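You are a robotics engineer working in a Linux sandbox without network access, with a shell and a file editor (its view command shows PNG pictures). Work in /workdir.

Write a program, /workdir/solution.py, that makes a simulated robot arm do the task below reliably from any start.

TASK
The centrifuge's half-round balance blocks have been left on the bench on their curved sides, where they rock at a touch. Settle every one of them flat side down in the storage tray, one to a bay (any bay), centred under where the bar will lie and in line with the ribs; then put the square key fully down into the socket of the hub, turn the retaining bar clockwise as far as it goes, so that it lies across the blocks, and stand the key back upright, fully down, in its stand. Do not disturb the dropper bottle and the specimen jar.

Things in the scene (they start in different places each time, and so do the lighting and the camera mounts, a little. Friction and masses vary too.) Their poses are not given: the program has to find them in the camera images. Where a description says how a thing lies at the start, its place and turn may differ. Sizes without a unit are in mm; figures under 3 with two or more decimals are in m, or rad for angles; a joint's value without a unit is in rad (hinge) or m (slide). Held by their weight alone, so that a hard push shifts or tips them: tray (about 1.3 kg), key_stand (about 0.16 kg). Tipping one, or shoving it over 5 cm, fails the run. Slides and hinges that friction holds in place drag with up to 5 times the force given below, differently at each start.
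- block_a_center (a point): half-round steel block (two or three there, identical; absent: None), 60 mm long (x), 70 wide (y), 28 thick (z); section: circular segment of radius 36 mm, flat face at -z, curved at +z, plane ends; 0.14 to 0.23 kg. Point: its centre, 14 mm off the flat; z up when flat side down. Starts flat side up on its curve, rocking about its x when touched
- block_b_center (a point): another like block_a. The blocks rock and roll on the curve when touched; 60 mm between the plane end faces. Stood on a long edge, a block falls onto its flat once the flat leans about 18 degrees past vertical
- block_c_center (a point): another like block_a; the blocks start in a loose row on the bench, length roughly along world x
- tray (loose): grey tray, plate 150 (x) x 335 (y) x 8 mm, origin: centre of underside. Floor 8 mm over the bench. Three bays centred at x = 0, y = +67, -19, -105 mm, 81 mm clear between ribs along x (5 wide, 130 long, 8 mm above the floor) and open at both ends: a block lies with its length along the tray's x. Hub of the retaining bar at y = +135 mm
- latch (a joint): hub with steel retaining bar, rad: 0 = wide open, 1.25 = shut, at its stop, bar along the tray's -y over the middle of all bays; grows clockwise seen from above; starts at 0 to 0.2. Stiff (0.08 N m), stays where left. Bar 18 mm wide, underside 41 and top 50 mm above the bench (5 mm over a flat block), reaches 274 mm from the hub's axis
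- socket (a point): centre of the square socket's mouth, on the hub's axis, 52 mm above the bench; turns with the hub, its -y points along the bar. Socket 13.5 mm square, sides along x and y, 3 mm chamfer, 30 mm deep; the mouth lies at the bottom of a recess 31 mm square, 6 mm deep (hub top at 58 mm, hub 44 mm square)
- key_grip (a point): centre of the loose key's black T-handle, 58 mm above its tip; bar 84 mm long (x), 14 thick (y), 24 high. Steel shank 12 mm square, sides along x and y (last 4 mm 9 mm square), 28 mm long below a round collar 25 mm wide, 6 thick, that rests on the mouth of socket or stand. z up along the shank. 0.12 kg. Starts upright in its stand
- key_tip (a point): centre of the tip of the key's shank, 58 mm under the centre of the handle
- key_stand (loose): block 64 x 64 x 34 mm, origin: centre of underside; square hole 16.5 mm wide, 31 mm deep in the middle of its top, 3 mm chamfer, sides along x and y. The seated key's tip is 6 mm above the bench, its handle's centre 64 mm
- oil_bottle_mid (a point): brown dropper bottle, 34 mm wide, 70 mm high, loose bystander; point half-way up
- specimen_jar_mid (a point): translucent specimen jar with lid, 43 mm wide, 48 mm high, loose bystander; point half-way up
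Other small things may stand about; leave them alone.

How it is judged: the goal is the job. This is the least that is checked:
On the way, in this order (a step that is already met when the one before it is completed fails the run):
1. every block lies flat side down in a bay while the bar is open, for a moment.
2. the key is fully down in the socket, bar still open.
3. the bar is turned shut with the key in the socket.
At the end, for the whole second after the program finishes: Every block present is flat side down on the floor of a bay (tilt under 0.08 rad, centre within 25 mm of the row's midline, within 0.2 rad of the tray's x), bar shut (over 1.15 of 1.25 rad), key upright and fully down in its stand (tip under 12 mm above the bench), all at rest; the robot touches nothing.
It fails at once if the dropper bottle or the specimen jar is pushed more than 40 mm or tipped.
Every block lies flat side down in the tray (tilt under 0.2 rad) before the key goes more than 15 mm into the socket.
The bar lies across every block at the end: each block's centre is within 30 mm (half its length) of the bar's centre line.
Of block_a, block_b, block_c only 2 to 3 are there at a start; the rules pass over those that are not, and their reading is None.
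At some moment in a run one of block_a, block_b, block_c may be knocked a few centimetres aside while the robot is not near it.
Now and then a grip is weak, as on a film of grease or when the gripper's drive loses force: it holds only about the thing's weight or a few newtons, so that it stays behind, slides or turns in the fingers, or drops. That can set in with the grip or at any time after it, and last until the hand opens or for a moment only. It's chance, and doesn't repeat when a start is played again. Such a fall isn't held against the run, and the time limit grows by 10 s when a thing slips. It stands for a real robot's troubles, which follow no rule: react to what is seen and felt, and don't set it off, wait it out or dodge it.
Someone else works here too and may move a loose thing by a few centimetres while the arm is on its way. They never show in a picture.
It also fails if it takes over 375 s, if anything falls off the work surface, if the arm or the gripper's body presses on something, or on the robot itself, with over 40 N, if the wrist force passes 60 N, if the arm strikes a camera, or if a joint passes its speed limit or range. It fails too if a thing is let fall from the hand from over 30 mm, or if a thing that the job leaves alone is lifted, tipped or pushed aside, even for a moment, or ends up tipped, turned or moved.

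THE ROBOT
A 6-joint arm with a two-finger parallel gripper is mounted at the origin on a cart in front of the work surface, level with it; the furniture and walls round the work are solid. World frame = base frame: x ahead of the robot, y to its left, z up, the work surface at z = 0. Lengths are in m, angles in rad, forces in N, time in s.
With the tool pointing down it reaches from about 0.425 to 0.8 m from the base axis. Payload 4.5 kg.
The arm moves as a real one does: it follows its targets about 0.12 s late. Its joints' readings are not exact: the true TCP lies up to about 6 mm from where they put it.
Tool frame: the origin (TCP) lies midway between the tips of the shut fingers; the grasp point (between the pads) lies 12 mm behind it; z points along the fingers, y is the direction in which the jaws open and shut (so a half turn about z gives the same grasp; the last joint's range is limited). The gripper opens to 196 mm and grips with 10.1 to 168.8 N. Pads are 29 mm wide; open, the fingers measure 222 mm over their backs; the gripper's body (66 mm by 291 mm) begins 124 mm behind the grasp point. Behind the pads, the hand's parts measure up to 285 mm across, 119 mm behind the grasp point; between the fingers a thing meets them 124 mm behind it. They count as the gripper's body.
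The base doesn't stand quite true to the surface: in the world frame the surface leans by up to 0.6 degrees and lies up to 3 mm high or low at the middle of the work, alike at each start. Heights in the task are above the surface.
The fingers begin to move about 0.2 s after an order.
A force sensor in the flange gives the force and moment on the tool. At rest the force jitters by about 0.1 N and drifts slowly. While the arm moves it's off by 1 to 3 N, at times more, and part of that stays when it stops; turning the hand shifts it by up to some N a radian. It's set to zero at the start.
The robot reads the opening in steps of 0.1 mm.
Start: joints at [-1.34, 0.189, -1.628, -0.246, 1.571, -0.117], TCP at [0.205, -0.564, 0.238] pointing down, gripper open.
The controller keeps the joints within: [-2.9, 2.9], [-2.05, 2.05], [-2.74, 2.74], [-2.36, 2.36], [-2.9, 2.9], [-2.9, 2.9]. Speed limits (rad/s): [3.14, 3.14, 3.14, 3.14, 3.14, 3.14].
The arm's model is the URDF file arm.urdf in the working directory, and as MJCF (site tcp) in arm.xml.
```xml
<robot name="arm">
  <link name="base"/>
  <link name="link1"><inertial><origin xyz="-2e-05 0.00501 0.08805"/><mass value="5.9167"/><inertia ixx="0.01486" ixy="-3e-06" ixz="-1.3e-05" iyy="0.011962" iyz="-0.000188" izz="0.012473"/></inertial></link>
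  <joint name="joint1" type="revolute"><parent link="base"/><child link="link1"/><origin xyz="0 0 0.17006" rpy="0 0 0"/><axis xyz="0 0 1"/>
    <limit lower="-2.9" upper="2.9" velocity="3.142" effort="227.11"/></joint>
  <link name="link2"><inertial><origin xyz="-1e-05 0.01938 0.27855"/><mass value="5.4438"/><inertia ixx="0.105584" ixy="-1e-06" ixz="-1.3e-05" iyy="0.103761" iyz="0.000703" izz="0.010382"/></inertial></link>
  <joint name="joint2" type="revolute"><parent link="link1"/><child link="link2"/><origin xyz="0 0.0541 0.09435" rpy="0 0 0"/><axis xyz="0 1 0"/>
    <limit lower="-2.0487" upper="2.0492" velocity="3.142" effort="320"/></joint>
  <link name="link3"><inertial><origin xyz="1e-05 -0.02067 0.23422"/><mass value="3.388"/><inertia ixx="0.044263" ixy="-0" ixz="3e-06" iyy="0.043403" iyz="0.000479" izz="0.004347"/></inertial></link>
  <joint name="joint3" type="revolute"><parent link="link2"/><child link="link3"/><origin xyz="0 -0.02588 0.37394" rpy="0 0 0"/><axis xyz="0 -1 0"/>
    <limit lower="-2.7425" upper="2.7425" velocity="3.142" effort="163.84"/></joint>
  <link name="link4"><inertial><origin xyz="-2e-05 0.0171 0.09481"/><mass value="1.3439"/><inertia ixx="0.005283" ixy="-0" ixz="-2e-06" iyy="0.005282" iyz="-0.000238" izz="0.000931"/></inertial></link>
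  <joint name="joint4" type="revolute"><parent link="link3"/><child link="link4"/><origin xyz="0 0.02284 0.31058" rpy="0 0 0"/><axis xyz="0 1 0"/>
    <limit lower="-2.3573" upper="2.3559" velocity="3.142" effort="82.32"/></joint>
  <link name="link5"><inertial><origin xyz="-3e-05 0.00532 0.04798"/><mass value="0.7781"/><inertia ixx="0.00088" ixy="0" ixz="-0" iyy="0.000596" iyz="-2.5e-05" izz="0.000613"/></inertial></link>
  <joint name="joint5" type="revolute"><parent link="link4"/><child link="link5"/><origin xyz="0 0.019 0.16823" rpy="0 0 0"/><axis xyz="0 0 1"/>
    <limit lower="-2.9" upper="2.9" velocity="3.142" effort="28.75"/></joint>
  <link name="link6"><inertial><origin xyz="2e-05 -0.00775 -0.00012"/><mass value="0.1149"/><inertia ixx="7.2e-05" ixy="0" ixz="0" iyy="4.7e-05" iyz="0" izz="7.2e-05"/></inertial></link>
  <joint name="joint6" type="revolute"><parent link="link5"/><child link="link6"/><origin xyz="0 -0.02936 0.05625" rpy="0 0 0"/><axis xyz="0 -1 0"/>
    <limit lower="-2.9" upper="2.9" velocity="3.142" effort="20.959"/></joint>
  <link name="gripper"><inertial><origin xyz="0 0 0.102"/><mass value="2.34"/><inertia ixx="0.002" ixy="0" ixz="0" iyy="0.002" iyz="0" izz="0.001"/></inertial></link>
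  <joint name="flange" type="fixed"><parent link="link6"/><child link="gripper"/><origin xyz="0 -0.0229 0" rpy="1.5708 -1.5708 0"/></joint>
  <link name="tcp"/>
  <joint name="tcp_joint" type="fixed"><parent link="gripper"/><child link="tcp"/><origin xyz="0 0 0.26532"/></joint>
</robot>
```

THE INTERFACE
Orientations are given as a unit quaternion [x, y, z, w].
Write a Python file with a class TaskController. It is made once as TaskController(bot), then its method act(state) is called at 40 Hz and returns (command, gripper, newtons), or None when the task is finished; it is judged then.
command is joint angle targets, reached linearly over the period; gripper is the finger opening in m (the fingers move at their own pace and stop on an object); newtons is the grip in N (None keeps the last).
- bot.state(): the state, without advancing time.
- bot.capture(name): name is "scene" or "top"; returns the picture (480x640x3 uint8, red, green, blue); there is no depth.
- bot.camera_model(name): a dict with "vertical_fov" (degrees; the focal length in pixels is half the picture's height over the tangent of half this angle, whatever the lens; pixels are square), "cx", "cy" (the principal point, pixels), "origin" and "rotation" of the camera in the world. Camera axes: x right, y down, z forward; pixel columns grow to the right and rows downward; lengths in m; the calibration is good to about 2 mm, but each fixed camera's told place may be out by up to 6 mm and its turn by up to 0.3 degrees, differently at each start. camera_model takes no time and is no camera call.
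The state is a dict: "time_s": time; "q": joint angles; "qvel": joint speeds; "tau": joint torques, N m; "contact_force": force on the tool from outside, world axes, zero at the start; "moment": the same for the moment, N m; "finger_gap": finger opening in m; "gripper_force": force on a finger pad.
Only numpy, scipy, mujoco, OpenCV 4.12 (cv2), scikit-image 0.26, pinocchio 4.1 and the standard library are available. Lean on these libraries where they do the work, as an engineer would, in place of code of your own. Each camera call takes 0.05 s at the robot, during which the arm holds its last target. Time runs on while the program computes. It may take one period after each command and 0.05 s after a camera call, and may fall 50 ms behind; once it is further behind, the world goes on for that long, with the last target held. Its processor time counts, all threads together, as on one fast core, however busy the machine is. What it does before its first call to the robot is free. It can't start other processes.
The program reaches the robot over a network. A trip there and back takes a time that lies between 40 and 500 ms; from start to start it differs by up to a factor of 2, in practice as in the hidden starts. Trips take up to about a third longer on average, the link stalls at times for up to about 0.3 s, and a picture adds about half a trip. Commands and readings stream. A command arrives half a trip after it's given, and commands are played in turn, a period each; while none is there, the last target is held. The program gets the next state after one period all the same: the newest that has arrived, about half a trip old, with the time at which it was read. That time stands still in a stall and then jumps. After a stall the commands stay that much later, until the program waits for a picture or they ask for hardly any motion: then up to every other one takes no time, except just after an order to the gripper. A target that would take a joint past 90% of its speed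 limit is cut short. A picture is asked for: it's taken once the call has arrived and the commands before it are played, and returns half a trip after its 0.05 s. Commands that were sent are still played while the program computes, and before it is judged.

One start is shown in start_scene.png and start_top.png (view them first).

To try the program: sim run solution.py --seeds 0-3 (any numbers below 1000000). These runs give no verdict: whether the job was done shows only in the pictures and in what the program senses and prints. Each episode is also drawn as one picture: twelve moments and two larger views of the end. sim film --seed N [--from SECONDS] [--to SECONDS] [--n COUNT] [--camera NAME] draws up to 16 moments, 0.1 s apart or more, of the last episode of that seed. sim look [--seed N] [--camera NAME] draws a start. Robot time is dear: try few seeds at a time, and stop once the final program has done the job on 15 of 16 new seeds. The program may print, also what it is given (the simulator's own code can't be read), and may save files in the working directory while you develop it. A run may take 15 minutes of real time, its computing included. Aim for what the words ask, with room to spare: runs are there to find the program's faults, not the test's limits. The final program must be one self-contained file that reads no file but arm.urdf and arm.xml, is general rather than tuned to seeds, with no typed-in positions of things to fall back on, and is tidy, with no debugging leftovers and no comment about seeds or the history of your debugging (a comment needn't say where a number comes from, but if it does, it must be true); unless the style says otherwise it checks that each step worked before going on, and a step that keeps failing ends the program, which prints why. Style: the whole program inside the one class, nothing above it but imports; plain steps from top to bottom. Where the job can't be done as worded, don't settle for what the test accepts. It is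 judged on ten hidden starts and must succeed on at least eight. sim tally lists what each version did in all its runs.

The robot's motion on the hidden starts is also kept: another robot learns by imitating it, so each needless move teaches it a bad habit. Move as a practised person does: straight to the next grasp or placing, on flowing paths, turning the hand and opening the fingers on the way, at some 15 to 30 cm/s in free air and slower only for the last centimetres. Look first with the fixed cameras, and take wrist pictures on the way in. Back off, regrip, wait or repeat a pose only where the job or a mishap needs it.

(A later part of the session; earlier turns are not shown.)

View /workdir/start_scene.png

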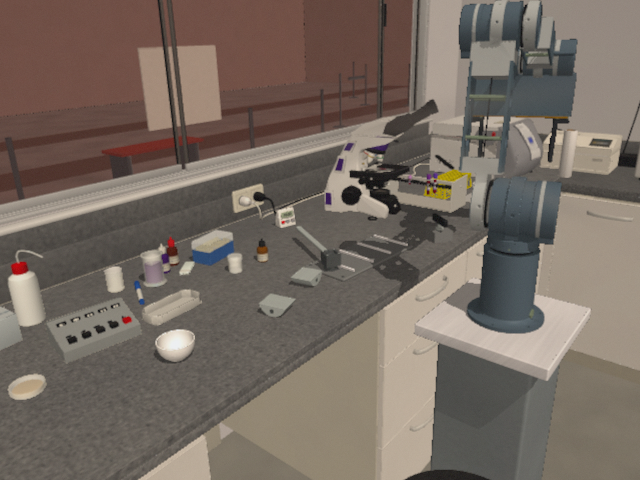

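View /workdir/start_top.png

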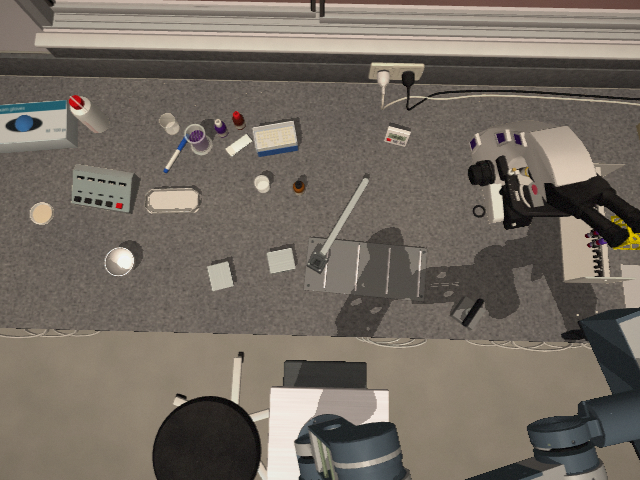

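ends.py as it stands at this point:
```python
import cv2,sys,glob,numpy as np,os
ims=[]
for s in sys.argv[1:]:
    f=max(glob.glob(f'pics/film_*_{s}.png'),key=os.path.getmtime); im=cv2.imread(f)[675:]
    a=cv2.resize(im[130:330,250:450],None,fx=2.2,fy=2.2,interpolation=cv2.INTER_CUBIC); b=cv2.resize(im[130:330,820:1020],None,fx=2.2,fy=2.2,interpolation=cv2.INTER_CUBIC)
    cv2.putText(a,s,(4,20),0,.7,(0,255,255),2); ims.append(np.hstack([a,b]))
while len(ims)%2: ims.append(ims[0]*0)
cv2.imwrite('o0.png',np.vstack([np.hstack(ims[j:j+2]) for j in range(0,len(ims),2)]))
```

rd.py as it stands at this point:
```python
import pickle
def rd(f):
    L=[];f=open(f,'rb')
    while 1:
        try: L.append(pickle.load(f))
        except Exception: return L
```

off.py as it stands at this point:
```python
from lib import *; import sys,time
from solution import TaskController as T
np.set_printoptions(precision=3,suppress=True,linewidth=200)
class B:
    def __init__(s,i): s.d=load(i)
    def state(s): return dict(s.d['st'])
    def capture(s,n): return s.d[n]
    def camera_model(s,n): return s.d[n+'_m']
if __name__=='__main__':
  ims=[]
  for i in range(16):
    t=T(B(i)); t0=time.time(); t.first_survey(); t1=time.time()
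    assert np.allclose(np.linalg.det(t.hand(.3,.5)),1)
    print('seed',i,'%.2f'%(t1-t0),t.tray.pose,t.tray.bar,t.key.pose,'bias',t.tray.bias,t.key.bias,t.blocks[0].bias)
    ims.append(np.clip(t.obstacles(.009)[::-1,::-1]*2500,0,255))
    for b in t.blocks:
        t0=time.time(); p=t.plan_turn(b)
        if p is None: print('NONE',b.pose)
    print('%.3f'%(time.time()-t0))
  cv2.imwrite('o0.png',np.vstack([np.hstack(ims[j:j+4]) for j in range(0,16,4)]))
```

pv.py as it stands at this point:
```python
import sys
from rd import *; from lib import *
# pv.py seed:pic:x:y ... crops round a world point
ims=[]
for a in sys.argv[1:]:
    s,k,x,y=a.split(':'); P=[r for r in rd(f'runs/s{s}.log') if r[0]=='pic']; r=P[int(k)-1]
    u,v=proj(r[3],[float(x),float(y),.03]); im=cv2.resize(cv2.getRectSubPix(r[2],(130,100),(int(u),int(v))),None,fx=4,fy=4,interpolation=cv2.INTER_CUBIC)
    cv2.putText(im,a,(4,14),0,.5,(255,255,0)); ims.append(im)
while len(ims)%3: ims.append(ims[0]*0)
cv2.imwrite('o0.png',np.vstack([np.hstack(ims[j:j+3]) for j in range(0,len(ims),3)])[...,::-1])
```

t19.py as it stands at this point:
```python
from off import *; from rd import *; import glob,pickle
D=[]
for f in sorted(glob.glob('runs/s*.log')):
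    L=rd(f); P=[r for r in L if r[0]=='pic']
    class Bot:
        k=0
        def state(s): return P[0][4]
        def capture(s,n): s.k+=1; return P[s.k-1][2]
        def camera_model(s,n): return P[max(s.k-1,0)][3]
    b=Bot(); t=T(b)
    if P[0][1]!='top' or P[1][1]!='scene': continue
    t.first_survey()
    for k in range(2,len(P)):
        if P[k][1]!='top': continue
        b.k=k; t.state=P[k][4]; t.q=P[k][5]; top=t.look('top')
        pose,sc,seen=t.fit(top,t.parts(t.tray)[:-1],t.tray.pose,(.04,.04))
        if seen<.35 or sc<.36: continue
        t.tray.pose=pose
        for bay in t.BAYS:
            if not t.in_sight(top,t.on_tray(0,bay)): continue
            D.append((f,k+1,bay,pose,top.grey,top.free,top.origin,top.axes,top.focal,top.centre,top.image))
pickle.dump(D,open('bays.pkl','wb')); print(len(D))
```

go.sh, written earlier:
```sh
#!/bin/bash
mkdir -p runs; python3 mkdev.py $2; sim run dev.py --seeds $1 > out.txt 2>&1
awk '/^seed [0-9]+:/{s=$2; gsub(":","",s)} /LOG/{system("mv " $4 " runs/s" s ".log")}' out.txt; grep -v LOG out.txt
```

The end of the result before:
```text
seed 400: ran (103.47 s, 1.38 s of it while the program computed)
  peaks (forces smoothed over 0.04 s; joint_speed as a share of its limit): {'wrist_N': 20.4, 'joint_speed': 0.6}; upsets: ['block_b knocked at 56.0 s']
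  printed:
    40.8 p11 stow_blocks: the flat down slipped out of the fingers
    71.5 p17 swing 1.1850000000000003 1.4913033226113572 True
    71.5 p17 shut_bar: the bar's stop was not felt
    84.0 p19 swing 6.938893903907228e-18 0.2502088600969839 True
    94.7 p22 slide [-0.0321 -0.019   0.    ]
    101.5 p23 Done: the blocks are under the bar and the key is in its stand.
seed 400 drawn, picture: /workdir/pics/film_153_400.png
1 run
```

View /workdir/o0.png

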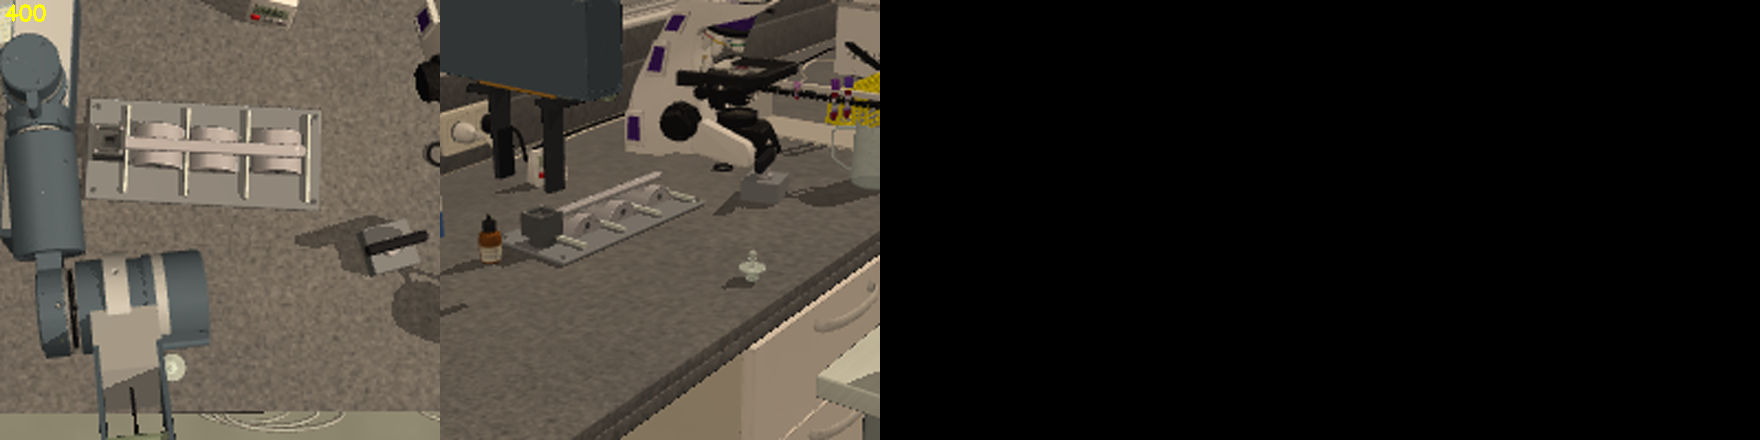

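```bash
cd /workdir && sim run solution.py --seeds 500-503 2>&1 | grep -v drawn; python3 ends.py 500 501 502 503
```

View /workdir/o0.png

```text
seed 500: ran (82.71 s, 0.8 s of it while the program computed)
  peaks (forces smoothed over 0.04 s; joint_speed as a share of its limit): {'wrist_N': 22.21, 'joint_speed': 0.6}; upsets: ['tray was moved 22 mm at 13.5 s']
  printed:
    Done: the blocks are under the bar and the key is in its stand.
seed 501: ran (95.36 s, 4.78 s of it while the program computed)
  peaks (forces smoothed over 0.04 s; joint_speed as a share of its limit): {'wrist_N': 46.7, 'joint_speed': 0.57}; upsets: ['block_c knocked at 12.2 s']
  printed:
    stow_blocks: the fingers did not close on the flat up as they should
    stow_blocks: the fingers did not close on the flat up as they should
    check_all: something is not seen where it should be
    check_all: a block is not in sight
    check_all: a block is not in sight
    check_all: a block is not in sight
    check_all: a block is not in sight
    check_all: a block is not in sight
    check_all: a block is not in sight
    check_all: a block is not in sight
    Stopped: check_all failed 8 times
seed 502: ran (94.6 s, 0.99 s of it while the program computed)
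  peaks (forces smoothed over 0.04 s; joint_speed as a share of its limit): {'wrist_N': 18.69, 'joint_speed': 0.6}; upsets: ['tray was moved 20 mm at 3.2 s', 'block_a knocked at 58.2 s']
  printed:
    stow_blocks: the flat up slipped out of the fingers
    Done: the blocks are under the bar and the key is in its stand.
seed 503: ran (63.81 s, 0.67 s of it while the program computed)
  peaks (forces smoothed over 0.04 s; joint_speed as a share of its limit): {'wrist_N': 28.49, 'joint_speed': 0.48}; upsets: ['block_b knocked at 56.3 s']
  printed:
    Done: the blocks are under the bar and the key is in its stand.
4 run
```

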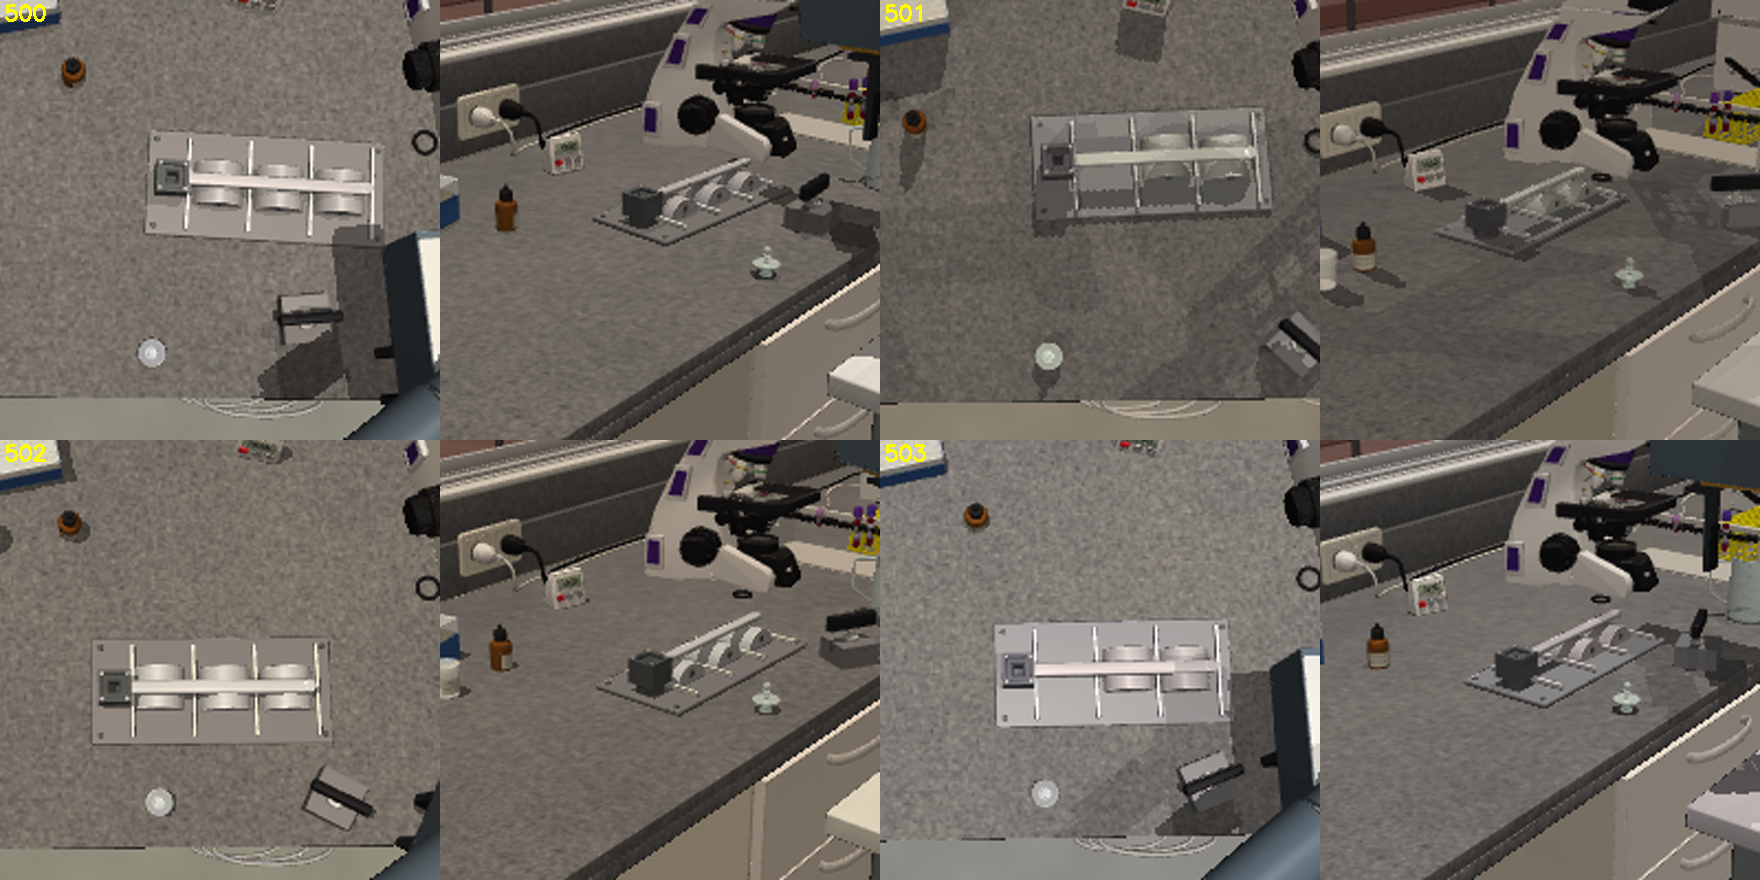

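```bash
cd /workdir && cp pics/$(ls -t pics | grep _501 | head -1) f501.png; ./go.sh 501 x4.py
```

View /workdir/f501.png

```text
seed 501: ran (82.45 s, 4.46 s of it while the program computed)
  peaks (forces smoothed over 0.04 s; joint_speed as a share of its limit): {'wrist_N': 29.27, 'joint_speed': 0.57}; upsets: ['block_c knocked at 12.2 s']
  printed:
    10.3 p4 track True 0.0 [-2.2761  3.3191 39.0513] 0.70 [-0.0695     inf  0.3623] 0.076
    32.0 p9 track True 0.0 [ 1.25    0.25   27.8938] 0.73 [-0.0487     inf  0.7002] 0.123
    48.0 p14 depth -1.5 [613.7921 -46.5202 102.3   ]
    51.3 p14 depth 2.3 [612.4289 -44.5946  98.0667]
    56.6 p14 depth 26.2 [610.2671 -46.1063  73.6038]
    63.3 p15 track False 0.008 [0. 0. 0.] 0.00 [-0.0006 -0.019   0.    ] 0.017
    69.0 p16 depth 30.8 [ 356.5505 -363.0237   52.069 ]
    70.7 p17 track False 0.008 [0. 0. 0.] 0.00 [-0.0021 -0.105   0.    ] 0.035
    70.7 p17 track False 0.008 [0. 0. 0.] 0.00 [-0.0006 -0.019   0.    ] 0.014
    70.7 p17 check_all: something is not seen where it should be
    72.8 p18 track False 0.008 [0. 0. 0.] 0.00 [-0.    -0.019  0.   ] 0.008
    72.8 p18 track False 0.008 [0. 0. 0.] 0.00 [-0.     0.066  0.   ] 0.002
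    72.8 p18 track True 0.008 [3.9971 0.6324 5.5181] 0.38 [ 0.043   0.1375 -1.5571] 0.056
    72.8 p18 track False 0.008 [0. 0. 0.] 0.00 [-0.0014 -0.1142 -0.0691] 0.025
    72.8 p18 track False 0.0 [0. 0. 0.] 0.00 [-0.2684     inf -0.8038] 0.016
    72.8 p18 track False 0.008 [0. 0. 0.] 0.00 [-0.0138  0.0761  0.003 ] 0.002
    72.8 p18 track False 0.0 [0. 0. 0.] 0.00 [ 0.0621     inf -0.0581] 0.027
    72.8 p18 check_all: a block is not in sight
    73.8 p19 track False 0.008 [0. 0. 0.] 0.00 [-0.    -0.019  0.   ] 0.010
    73.8 p19 track False 0.008 [0. 0. 0.] 0.00 [-0.     0.066  0.   ] 0.002
    73.8 p19 track True 0.008 [ 3.9971  0.8824 11.0363] 0.38 [ 0.0428  0.1379 -1.5501] 0.059
    73.8 p19 track False 0.008 [0. 0. 0.] 0.00 [-0.0012 -0.1141 -0.0676] 0.024
    73.8 p19 track False 0.0 [0. 0. 0.] 0.00 [-0.2681     inf -0.7968] 0.018
    73.8 p19 track False 0.008 [0. 0. 0.] 0.00 [-0.0136  0.0765  0.0102] 0.002
    73.8 p19 track False 0.0 [0. 0. 0.] 0.00 [ 0.0619     inf -0.04  ] 0.021
    73.8 p19 check_all: a block is not in sight
    74.8 p20 track False 0.008 [0. 0. 0.] 0.00 [-0.    -0.019  0.   ] 0.010
    74.8 p20 track False 0.008 [0. 0. 0.] 0.00 [-0.     0.066  0.   ] 0.002
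    74.8 p20 track True 0.008 [3.9971 0.6324 5.5181] 0.39 [ 0.0428  0.1377 -1.5556] 0.059
    74.8 p20 track True 0.008 [-1.9608  9.0246 67.5864] 1.00 [-0.0028 -0.105   0.    ] 0.028
    74.8 p20 track False 0.0 [0. 0. 0.] 0.00 [-0.2681     inf -0.7968] 0.013
    74.8 p20 track False 0.008 [0. 0. 0.] 0.00 [-0.0136  0.0762  0.0046] 0.003
    74.8 p20 track True 0.0 [ -0.1952 -20.9885  -5.5181] 0.51 [ 0.0612     inf -0.0731] 0.024
    75.9 p21 track False 0.008 [0. 0. 0.] 0.00 [-0.0027 -0.105   0.    ] 0.036
    75.9 p21 track True 0.0 [ 0.   -0.25  0.  ] 0.51 [ 0.0612     inf -0.0731] 0.026
    75.9 p21 check_all: something is not seen where it should be
    76.6 p22 track False 0.008 [0. 0. 0.] 0.00 [-0.0027 -0.105   0.    ] 0.034
    76.6 p22 track False 0.0 [0. 0. 0.] 0.00 [ 0.0612     inf -0.0731] 0.020
    76.6 p22 track False 0.008 [0. 0. 0.] 0.00 [-0.    -0.105  0.   ] 0.008
    76.6 p22 track False 0.008 [0. 0. 0.] 0.00 [-0.    -0.019  0.   ] 0.009
    76.6 p22 track False 0.008 [0. 0. 0.] 0.00 [-0.     0.066  0.   ] 0.003
    76.6 p22 track True 0.008 [ 4.2478  0.6159 11.0363] 0.38 [ 0.043   0.1377 -1.5556] 0.064
    76.6 p22 track False 0.008 [0. 0. 0.] 0.00 [-0.0012 -0.1141 -0.0676] 0.020
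    76.6 p22 track False 0.0 [0. 0. 0.] 0.00 [-0.2679     inf -0.7968] 0.018
    76.6 p22 track False 0.008 [0. 0. 0.] 0.00 [-0.0131  0.0757  0.0157] 0.002
    76.6 p22 track False 0.0 [0. 0. 0.] 0.00 [ 0.0622     inf -0.0455] 0.020
    76.6 p22 check_all: a block is not in sight
    77.5 p23 track False 0.008 [0. 0. 0.] 0.00 [-0.    -0.105  0.   ] 0.013
    77.5 p23 track False 0.008 [0. 0. 0.] 0.00 [-0.    -0.019  0.   ] 0.011
    77.5 p23 track False 0.008 [0. 0. 0.] 0.00 [-0.     0.066  0.   ] 0.002
    77.5 p23 track True 0.008 [3.9971 0.6324 5.5181] 0.38 [ 0.0428  0.1377 -1.5556] 0.060
    77.5 p23 track False 0.008 [0. 0. 0.] 0.00 [-0.0012 -0.1141 -0.0676] 0.024
    77.5 p23 track False 0.0 [0. 0. 0.] 0.00 [-0.2681     inf -0.7968] 0.019
    77.5 p23 track False 0.008 [0. 0. 0.] 0.00 [-0.0131  0.0757  0.0157] 0.003
    77.5 p23 track False 0.0 [0. 0. 0.] 0.00 [ 0.0624     inf -0.0786] 0.012
    77.5 p23 check_all: a block is not in sight
    78.7 p24 track False 0.008 [0. 0. 0.] 0.00 [-0.    -0.105  0.   ] 0.012
    78.7 p24 track False 0.008 [0. 0. 0.] 0.00 [-0.    -0.019  0.   ] 0.013
    78.7 p24 track False 0.008 [0. 0. 0.] 0.00 [-0.     0.066  0.   ] 0.002
    78.7 p24 track True 0.008 [3.9971 0.6324 5.5181] 0.38 [ 0.0428  0.1377 -1.5556] 0.062
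    78.7 p24 track False 0.008 [0. 0. 0.] 0.00 [-0.0012 -0.1141 -0.0676] 0.024
    78.7 p24 track False 0.0 [0. 0. 0.] 0.00 [-0.2681     inf -0.8023] 0.011
    78.7 p24 track False 0.008 [0. 0. 0.] 0.00 [-0.0136  0.0762  0.0046] 0.004
    78.7 p24 track True 0.0 [  0.6524 -20.7471 -22.0725] 0.51 [ 0.0613     inf -0.0731] 0.030
    78.7 p24 check_all: a block is not in sight
    79.7 p25 track False 0.008 [0. 0. 0.] 0.00 [-0.    -0.105  0.   ] 0.011
    79.7 p25 track False 0.008 [0. 0. 0.] 0.00 [-0.    -0.019  0.   ] 0.006
    79.7 p25 track False 0.008 [0. 0. 0.] 0.00 [-0.     0.066  0.   ] 0.002
    79.7 p25 track True 0.008 [3.9971 0.3824 5.5181] 0.38 [ 0.0428  0.1377 -1.5556] 0.059
    79.7 p25 track True 0.008 [-1.9694  9.0243 67.5864] 1.00 [-0.0028 -0.105   0.    ] 0.033
    79.7 p25 track False 0.0 [0. 0. 0.] 0.00 [-0.2681     inf -0.8023] 0.021
    79.7 p25 track False 0.008 [0. 0. 0.] 0.00 [-0.0131  0.0757  0.0157] 0.003
    79.7 p25 track False 0.0 [0. 0. 0.] 0.00 [ 0.0121     inf -0.883 ] 0.035
    80.8 p26 check_all: something is not seen where it should be
    80.8 p26 Stopped: check_all failed 8 times
seed 501 drawn, picture: /workdir/pics/film_158_501.png
1 run
```

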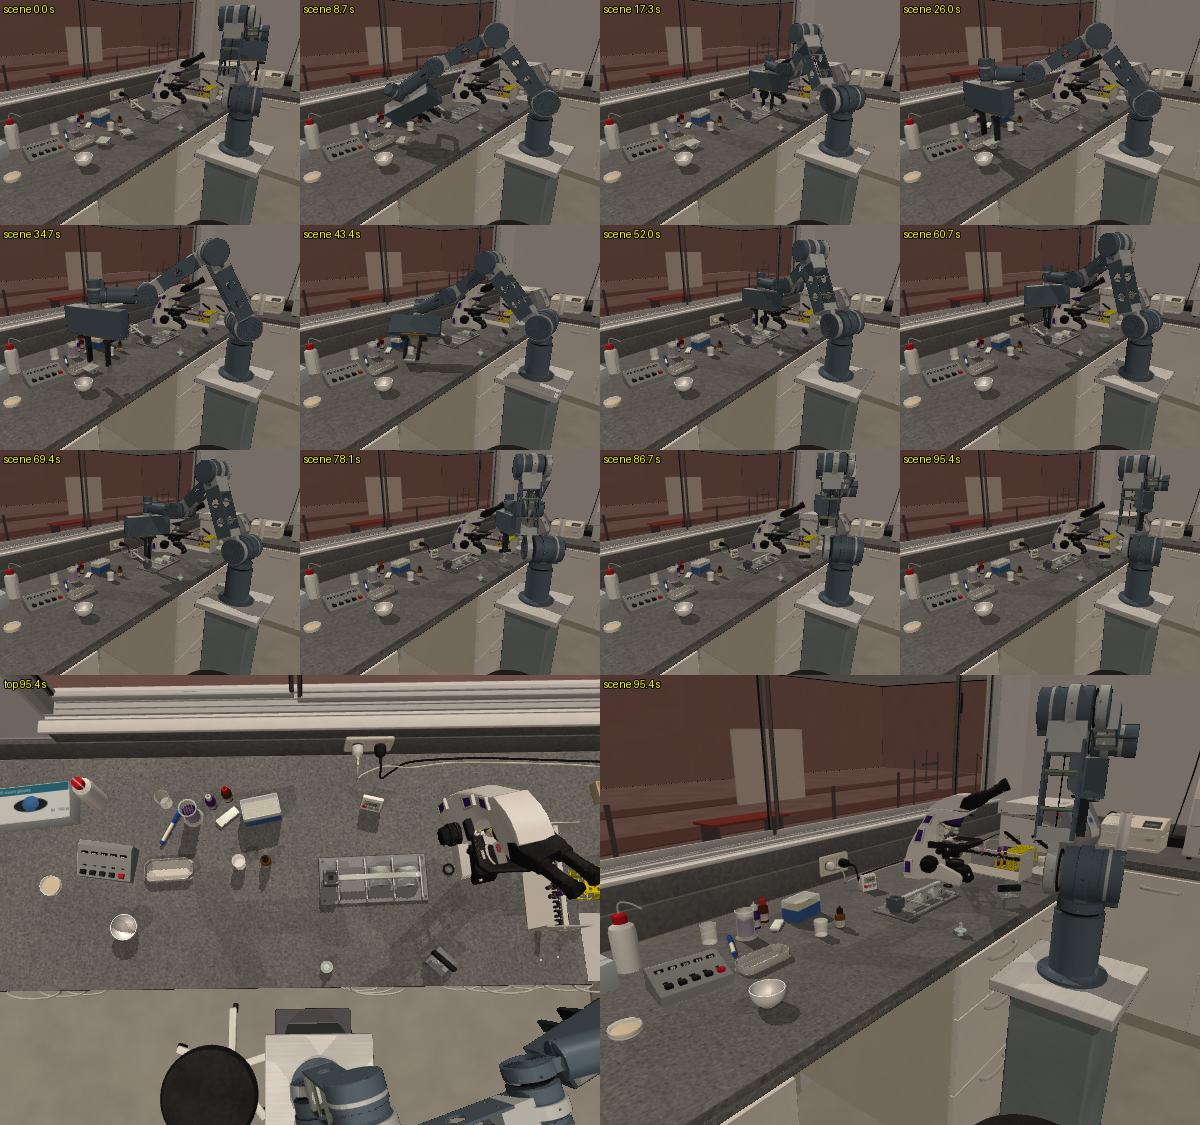

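```bash
cd /workdir && cat > t24.py <<'E'
from rd import *; from off import *
t=T(B(0)); L=rd('runs/s501.log')
for k,r in enumerate([r for r in L if r[0]=='pic']): print(k+1,r[1],'%.1f'%r[4]['time_s'],t.tcp(r[5])[0])
S=[r for r in L if r[0]=='st' and 19<r[1]['time_s']<27 and r[2]]
for r in S[::6]: s=r[1]; print('%.2f gap %.4f/%.4f F %.1f'%(s['time_s'],s['finger_gap'],r[2][1],s['gripper_force']),np.round(s['contact_force'],1),t.tcp(s['q'])[0])
E
python3 t24.py; python3 pv.py 501:1:0.58:0.36 501:5:0.58:0.36 501:6:0.58:0.36 501:7:0.58:0.36 501:8:0.58:0.36 501:18:0.6:-0.18
```

View /workdir/o0.png

```text
1 top 0.2 [ 0.204 -0.564  0.238]
2 scene 0.5 [ 0.204 -0.564  0.238]
3 top 5.6 [0.544 0.236 0.072]
4 top 10.7 [0.544 0.143 0.021]
5 top 15.5 [ 0.619 -0.289  0.081]
6 top 21.4 [0.586 0.448 0.05 ]
7 scene 21.6 [0.586 0.448 0.05 ]
8 top 27.2 [0.56  0.358 0.071]
9 top 32.4 [0.563 0.322 0.021]
10 top 37.2 [ 0.616 -0.201  0.081]
11 top 41.5 [ 0.352 -0.362  0.092]
12 scene 41.8 [ 0.352 -0.362  0.092]
13 top 45.9 [ 0.614 -0.047  0.127]
14 scene 46.2 [ 0.614 -0.047  0.127]
15 top 63.6 [ 0.357 -0.363  0.104]
16 scene 63.9 [ 0.357 -0.363  0.104]
17 top 71.1 [ 0.319 -0.401  0.13 ]
18 top 73.1 [ 0.204 -0.564  0.238]
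19 top 74.1 [ 0.204 -0.564  0.238]
20 top 75.1 [ 0.204 -0.564  0.238]
21 top 76.2 [ 0.204 -0.564  0.238]
22 top 76.9 [ 0.204 -0.564  0.238]
23 top 77.9 [ 0.204 -0.564  0.238]
24 top 79.0 [ 0.204 -0.564  0.238]
25 top 80.0 [ 0.204 -0.564  0.238]
26 top 81.1 [ 0.204 -0.564  0.238]
19.02 gap 0.0900/0.0900 F 0.0 [-0.8 -0.6  0. ] [ 0.61  -0.081  0.104]
19.14 gap 0.0900/0.0900 F 0.0 [-1.2  0.4 -0.5] [ 0.609 -0.047  0.106]
19.32 gap 0.0900/0.0900 F 0.0 [-1.2 -0.7 -0.6] [ 0.607 -0.     0.108]
19.46 gap 0.0900/0.0900 F 0.0 [-0.2  0.7 -1.7] [0.605 0.036 0.109]
19.62 gap 0.0900/0.0900 F 0.0 [-0.6  0.5  0.2] [0.603 0.081 0.11 ]
19.77 gap 0.0900/0.0900 F 0.0 [-1.   0.9  1.1] [0.601 0.121 0.11 ]
19.92 gap 0.0900/0.0900 F 0.0 [-2.3  0.  -0.8] [0.599 0.159 0.109]
20.07 gap 0.0900/0.0900 F 0.0 [-1.6  0.9  0.3] [0.598 0.2   0.107]
20.22 gap 0.0900/0.0900 F 0.0 [ 0.2  0.1 -0.6] [0.596 0.24  0.105]
20.37 gap 0.0900/0.0900 F 0.0 [ 0.7 -0.6  1.1] [0.594 0.281 0.102]
20.51 gap 0.0900/0.0900 F 0.0 [-2.1  0.2  0.9] [0.593 0.319 0.098]
20.67 gap 0.0900/0.0900 F 0.0 [-1.2  0.8  2.8] [0.591 0.361 0.091]
20.82 gap 0.0900/0.0900 F 0.0 [-1.2  2.   1.9] [0.59  0.402 0.081]
20.98 gap 0.0900/0.0900 F 0.0 [-1.2  1.5  1. ] [0.587 0.432 0.065]
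21.70 gap 0.0900/0.0900 F 0.0 [-1.2  0.4  0.6] [0.586 0.447 0.05 ]
21.82 gap 0.0900/0.0900 F 0.0 [-1.   0.8  0.7] [0.586 0.448 0.05 ]
22.00 gap 0.0900/0.0900 F 0.0 [-0.3  0.3  2.7] [0.586 0.448 0.049]
22.15 gap 0.0900/0.0587 F 0.0 [-1.8  0.9  0.9] [0.586 0.448 0.035]
22.27 gap 0.0900/0.0587 F 0.0 [-0.7  0.2 -1.8] [0.584 0.446 0.023]
22.45 gap 0.0900/0.0587 F 0.0 [-0.9  0.9  0.5] [0.585 0.446 0.02 ]
22.60 gap 0.0678/0.0587 F 4.5 [ 9.1 -0.6 10.2] [0.588 0.446 0.022]
22.73 gap 0.0596/0.0587 F 28.9 [6.8 1.  8.4] [0.589 0.446 0.022]
22.90 gap 0.0596/0.0587 F 30.0 [6.8 1.  8.4] [0.589 0.446 0.022]
23.05 gap 0.0596/0.0587 F 29.9 [6.6 1.3 7.6] [0.589 0.446 0.022]
23.18 gap 0.0595/0.0587 F 30.1 [0.1 1.4 0.4] [0.587 0.446 0.023]
23.35 gap 0.0595/0.0587 F 30.0 [-0.6  0.6 -3.2] [0.584 0.445 0.032]
23.49 gap 0.0595/0.0587 F 30.0 [-1.5  0.7 -2.7] [0.585 0.446 0.049]
23.64 gap 0.0595/0.0587 F 30.0 [-0.4  0.3 -3. ] [0.585 0.446 0.067]
23.80 gap 0.0595/0.0587 F 30.0 [-0.9 -0.2 -2.9] [0.584 0.445 0.091]
23.95 gap 0.0595/0.0587 F 30.0 [-0.8  2.4 -0. ] [0.581 0.436 0.121]
24.08 gap 0.0595/0.0587 F 30.0 [-2.5  0.3  2.9] [0.575 0.418 0.138]
24.24 gap 0.0595/0.0587 F 30.0 [-0.6 -1.4 -1. ] [0.566 0.394 0.127]
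24.40 gap 0.0595/0.0587 F 30.0 [ 0.4 -0.1 -0.4] [0.56  0.377 0.094]
24.54 gap 0.0599/0.0587 F 10.1 [ 0.9 -1.2 -2.2] [0.556 0.37  0.061]
24.70 gap 0.0599/0.0587 F 10.1 [ 0.3 -0.4 -2.3] [0.555 0.368 0.038]
24.85 gap 0.0599/0.0587 F 10.1 [ 0.9  0.2 -1.2] [0.555 0.367 0.03 ]
25.00 gap 0.0599/0.0587 F 10.1 [ 1.5 -0.  -1.7] [0.555 0.367 0.024]
25.15 gap 0.0599/0.0900 F 10.1 [-3.3 -2.1 15.4] [0.556 0.368 0.022]
25.30 gap 0.0599/0.0900 F 10.1 [-4.3 -2.8 20.3] [0.557 0.368 0.022]
25.45 gap 0.0599/0.0900 F 10.1 [-4.5 -3.3 20.4] [0.557 0.368 0.022]
25.59 gap 0.0752/0.0900 F 0.0 [ 0.8 -0.   0.1] [0.556 0.367 0.019]
25.75 gap 0.0894/0.1000 F 0.0 [ 1.1 -0.1  0.5] [0.555 0.367 0.018]
25.89 gap 0.0899/0.1000 F 0.0 [0.8 0.1 0.8] [0.555 0.367 0.018]
26.05 gap 0.0900/0.1000 F 0.0 [ 0.4 -0.2 -1.2] [0.553 0.366 0.022]
26.18 gap 0.0973/0.1000 F 0.0 [ 0.5  0.7 -1.4] [0.554 0.366 0.036]
26.35 gap 0.1000/0.1000 F 0.0 [1.2 2.1 1.8] [0.555 0.366 0.056]
26.49 gap 0.1000/0.1000 F 0.0 [-0.2  1.4  1.5] [0.556 0.365 0.069]
26.65 gap 0.1000/0.1000 F 0.0 [2.3 1.9 0.4] [0.556 0.362 0.076]
26.78 gap 0.1000/0.1000 F 0.0 [ 2.6  0.1 -2.2] [0.556 0.36  0.077]
```

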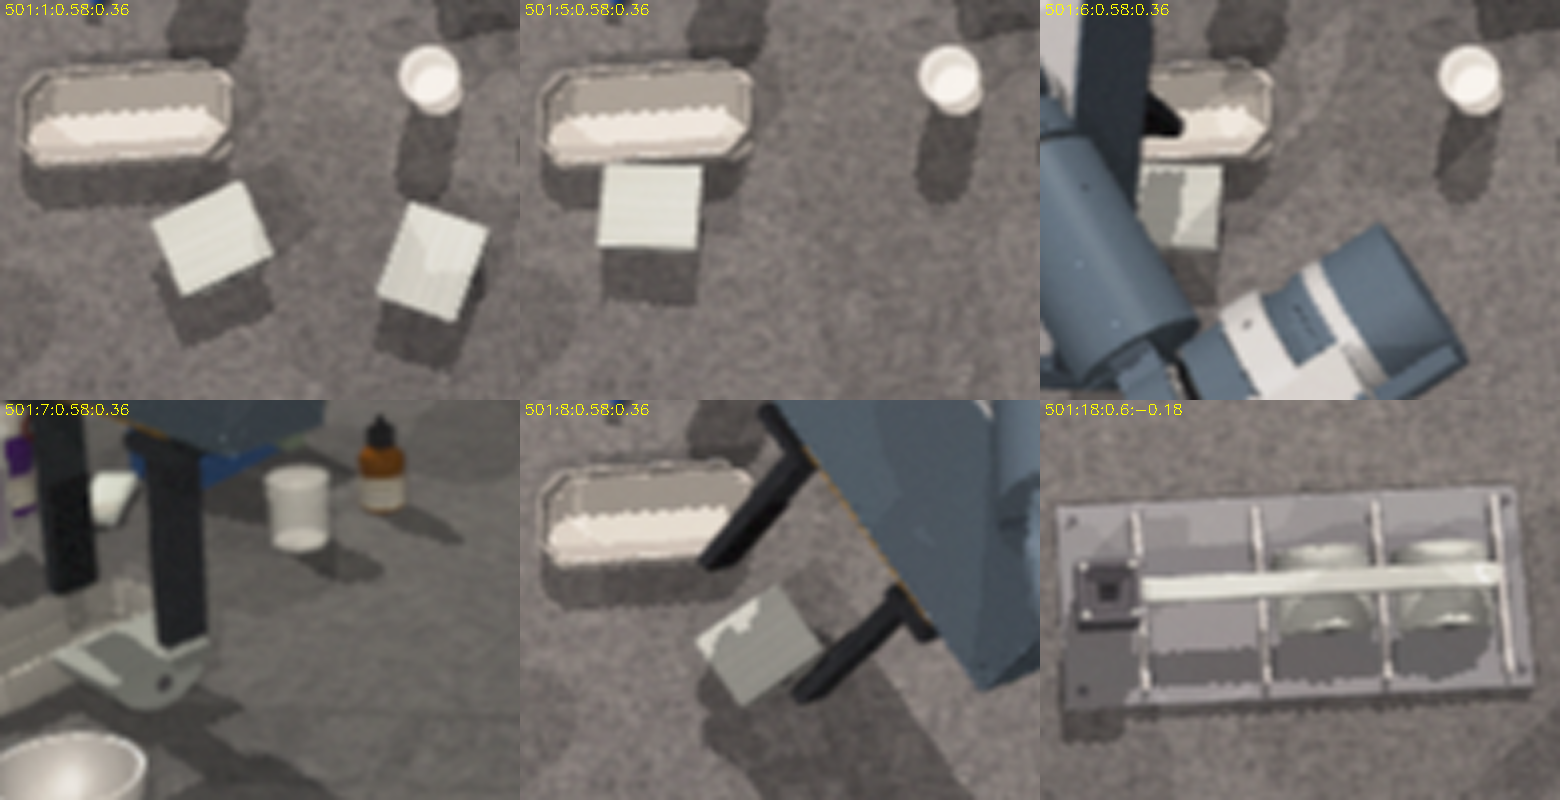

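```bash
cd /workdir && python3 t19.py && cat > t25.py <<'E'
exec(open('t20.py').read().split('def new(')[0])
def halves(top,pose,rows):
    s=t.slopes_across(top,pose,rows)[0].reshape(2,-1,8)
    return np.median(np.abs(np.median(s,axis=1)),axis=1)
R=[];K=[]
for f,k,bay,pose,g,fr,o,a,fo,ce,im in D:
    top=N(grey=g,free=fr,origin=o,axes=a,focal=fo,centre=ce); t.tray.pose=pose
    x=t.along_bay(top,bay)
    if abs(x)>.045: continue
    p=t.on_tray(x,bay); h=halves(top,p,[-.025,-.021,-.017,-.013,.013,.017,.021,.025])
    R.append((x,t.shading(top,p),h.max(),h.min(),h.mean())); K.append((f[6:-4],k,bay))
R=np.array(R); print(len(R))
for k,r in sorted(zip(K,R),key=lambda z:z[1][2]):
    if r[1]<.04 or r[2]<.04: print(k,r)
E
python3 t25.py
```

```text
631
321
('6', 6, 0.066) [-0.     0.     0.002  0.001  0.001]
('103', 8, -0.019) [0.002 0.003 0.003 0.001 0.002]
('306', 8, -0.019) [0.02  0.003 0.003 0.002 0.003]
('6', 21, 0.066) [0.025 0.002 0.005 0.001 0.003]
('420', 13, 0.066) [0.026 0.003 0.008 0.002 0.005]
('103', 19, 0.066) [0.029 0.001 0.009 0.003 0.006]
('14', 19, 0.066) [0.009 0.001 0.011 0.002 0.007]
('3', 15, 0.066) [0.026 0.002 0.011 0.001 0.006]
('202', 18, 0.066) [0.003 0.003 0.011 0.002 0.007]
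('14', 18, 0.066) [0.018 0.002 0.012 0.002 0.007]
('202', 20, 0.066) [0.003 0.003 0.013 0.003 0.008]
('3', 13, 0.066) [0.02  0.003 0.013 0.003 0.008]
('3', 18, 0.066) [0.017 0.001 0.013 0.001 0.007]
('304', 12, 0.066) [-0.003  0.002  0.014  0.012  0.013]
('420', 15, 0.066) [0.028 0.002 0.014 0.001 0.008]
('7', 18, 0.066) [0.    0.008 0.015 0.004 0.01 ]
('3', 19, 0.066) [0.002 0.003 0.015 0.002 0.009]
('7', 16, 0.066) [-0.     0.008  0.017  0.012  0.014]
('14', 16, 0.066) [0.003 0.018 0.017 0.004 0.011]
('3', 16, 0.066) [0.009 0.001 0.017 0.001 0.009]
('14', 15, 0.066) [0.024 0.002 0.019 0.002 0.01 ]
('3', 17, 0.066) [0.015 0.003 0.021 0.001 0.011]
('304', 14, 0.066) [-0.002  0.005  0.025  0.015  0.02 ]
('0', 14, 0.066) [0.002 0.003 0.029 0.004 0.017]
('501', 15, -0.105) [-0.001  0.034  0.033  0.026  0.03 ]
('0', 16, 0.066) [0.003 0.006 0.037 0.003 0.02 ]
('400', 23, 0.066) [0.006 0.034 0.037 0.037 0.037]
('400', 18, 0.066) [0.005 0.035 0.038 0.038 0.038]
('400', 22, 0.066) [0.006 0.034 0.038 0.034 0.036]
('400', 22, -0.105) [0.005 0.03  0.04  0.033 0.036]
('400', 20, -0.105) [0.005 0.03  0.041 0.032 0.037]
('400', 23, -0.105) [0.005 0.035 0.042 0.034 0.038]
('400', 23, -0.019) [0.002 0.038 0.043 0.041 0.042]
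('14', 17, 0.066) [-0.     0.011  0.044  0.011  0.027]
('400', 19, -0.105) [0.004 0.039 0.045 0.036 0.041]
('400', 18, -0.105) [0.005 0.031 0.045 0.036 0.04 ]
('400', 18, -0.019) [-0.031  0.039  0.045  0.038  0.042]
('501', 24, -0.105) [-0.001  0.019  0.046  0.021  0.034]
('501', 17, -0.105) [-0.001  0.018  0.047  0.027  0.037]
('501', 19, -0.105) [-0.001  0.018  0.047  0.024  0.035]
('501', 21, -0.105) [-0.001  0.024  0.048  0.021  0.035]
('501', 18, -0.105) [-0.001  0.019  0.048  0.027  0.037]
('501', 26, -0.105) [-0.001  0.015  0.048  0.026  0.037]
('501', 20, -0.105) [-0.001  0.018  0.048  0.026  0.037]
('501', 15, -0.019) [0.002 0.01  0.048 0.028 0.038]
('501', 23, -0.105) [-0.001  0.015  0.048  0.024  0.036]
('501', 25, -0.105) [-0.001  0.014  0.05   0.021  0.035]
('501', 26, -0.019) [0.001 0.01  0.05  0.025 0.038]
('501', 22, -0.105) [-0.001  0.018  0.051  0.025  0.038]
('501', 20, -0.019) [0.001 0.011 0.051 0.026 0.039]
('501', 25, -0.019) [0.001 0.007 0.051 0.028 0.04 ]
('501', 21, -0.019) [0.001 0.009 0.051 0.025 0.038]
('501', 24, -0.019) [0.001 0.011 0.051 0.029 0.04 ]
('501', 18, -0.019) [0.001 0.009 0.052 0.029 0.041]
('400', 22, -0.019) [-0.032  0.035  0.053  0.039  0.046]
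('501', 17, -0.019) [0.001 0.01  0.053 0.028 0.041]
('501', 22, -0.019) [0.001 0.012 0.054 0.023 0.039]
('501', 19, -0.019) [0.001 0.01  0.054 0.026 0.04 ]
('501', 23, -0.019) [0.001 0.01  0.055 0.021 0.038]
```

```bash
cd /workdir && cat > t25.py <<'E'
exec(open('t20.py').read().split('def new(')[0])
xs=np.arange(-.09,.0901,.001)
R=[];K=[]
for f,k,bay,pose,g,fr,o,a,fo,ce,im in D:
    top=N(grey=g,free=fr,origin=o,axes=a,focal=fo,centre=ce); t.tray.pose=pose
    x=t.along_bay(top,bay)
    if abs(x)>.045: continue
    p=t.on_tray(x,bay)
    s=t.slopes_across(top,p,np.linspace(-.028,.028,29),16)[0]
    c=np.minimum(np.median(np.abs(s),1),.02)
    s8=t.slopes_across(top,p,np.linspace(-.026,.026,14))[0]
    sg=np.median(s8*np.repeat([1,-1],4),1)
    R.append((x,t.shading(top,p),c.mean()/.02,(c>.012).mean(),np.percentile(sg,70))); K.append((f[6:-4],k,bay))
for k,r in sorted(zip(K,np.array(R)),key=lambda z:z[1][2])[:52]: print(k,r)
E
python3 t25.py
```

```text
('6', 6, 0.066) [-0.     0.     0.102  0.     0.001]
('103', 8, -0.019) [0.002 0.003 0.103 0.    0.001]
('306', 8, -0.019) [0.02  0.003 0.125 0.    0.001]
('3', 15, 0.066) [0.026 0.002 0.216 0.103 0.001]
('420', 15, 0.066) [ 0.028  0.002  0.24   0.138 -0.001]
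('103', 19, 0.066) [ 0.029  0.001  0.255  0.172 -0.   ]
('420', 13, 0.066) [0.026 0.003 0.257 0.138 0.   ]
('6', 21, 0.066) [0.025 0.002 0.294 0.172 0.001]
('14', 15, 0.066) [ 0.024  0.002  0.305  0.207 -0.   ]
('3', 13, 0.066) [0.02  0.003 0.309 0.172 0.001]
('3', 18, 0.066) [ 0.017  0.001  0.347  0.241 -0.   ]
('3', 16, 0.066) [ 0.009  0.001  0.375  0.276 -0.001]
('3', 17, 0.066) [0.015 0.003 0.38  0.276 0.002]
('202', 18, 0.066) [0.003 0.003 0.395 0.276 0.001]
('3', 19, 0.066) [0.002 0.003 0.396 0.31  0.001]
('14', 18, 0.066) [0.018 0.002 0.398 0.31  0.003]
('202', 20, 0.066) [ 0.003  0.003  0.415  0.345 -0.   ]
('14', 19, 0.066) [0.009 0.001 0.418 0.31  0.002]
('304', 12, 0.066) [-0.003  0.002  0.487  0.345  0.002]
('304', 14, 0.066) [-0.002  0.005  0.49   0.345  0.003]
('14', 16, 0.066) [0.003 0.018 0.506 0.379 0.006]
('0', 16, 0.066) [ 0.003  0.006  0.51   0.414 -0.001]
('0', 14, 0.066) [0.002 0.003 0.515 0.414 0.   ]
('14', 17, 0.066) [-0.     0.011  0.522  0.414  0.006]
('7', 16, 0.066) [-0.     0.008  0.543  0.448  0.   ]
('7', 18, 0.066) [0.    0.008 0.557 0.448 0.   ]
('501', 15, -0.019) [0.002 0.01  0.744 0.759 0.032]
('501', 26, -0.019) [0.001 0.01  0.753 0.69  0.026]
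('501', 19, -0.019) [0.001 0.01  0.766 0.724 0.025]
('501', 17, -0.019) [0.001 0.01  0.767 0.759 0.03 ]
('501', 23, -0.019) [0.001 0.01  0.768 0.724 0.026]
('501', 18, -0.019) [0.001 0.009 0.773 0.759 0.034]
('501', 20, -0.019) [0.001 0.011 0.781 0.793 0.035]
('501', 22, -0.019) [0.001 0.012 0.783 0.724 0.025]
('306', 19, 0.066) [-0.001  0.084  0.787  0.724  0.092]
('501', 25, -0.019) [0.001 0.007 0.789 0.759 0.031]
('306', 17, 0.066) [-0.001  0.086  0.79   0.759  0.096]
('501', 21, -0.019) [0.001 0.009 0.791 0.759 0.025]
('501', 24, -0.019) [0.001 0.011 0.791 0.759 0.032]
('400', 23, -0.019) [0.002 0.038 0.798 0.793 0.045]
('501', 17, -0.105) [-0.001  0.018  0.798  0.759  0.042]
('306', 19, -0.105) [-0.003  0.056  0.8    0.759  0.106]
('306', 19, -0.019) [-0.002  0.066  0.8    0.724  0.094]
('306', 17, -0.105) [-0.003  0.057  0.801  0.759  0.106]
('420', 13, -0.105) [0.001 0.046 0.803 0.759 0.079]
('8', 18, -0.019) [-0.001  0.071  0.806  0.793  0.074]
('14', 18, -0.019) [0.002 0.06  0.806 0.759 0.071]
('14', 19, -0.019) [0.002 0.058 0.806 0.759 0.07 ]
('8', 16, -0.019) [-0.     0.068  0.807  0.793  0.073]
('400', 22, -0.105) [0.005 0.03  0.813 0.828 0.034]
('306', 17, -0.019) [-0.002  0.069  0.813  0.759  0.1  ]
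('501', 21, -0.105) [-0.001  0.024  0.813  0.759  0.045]
```

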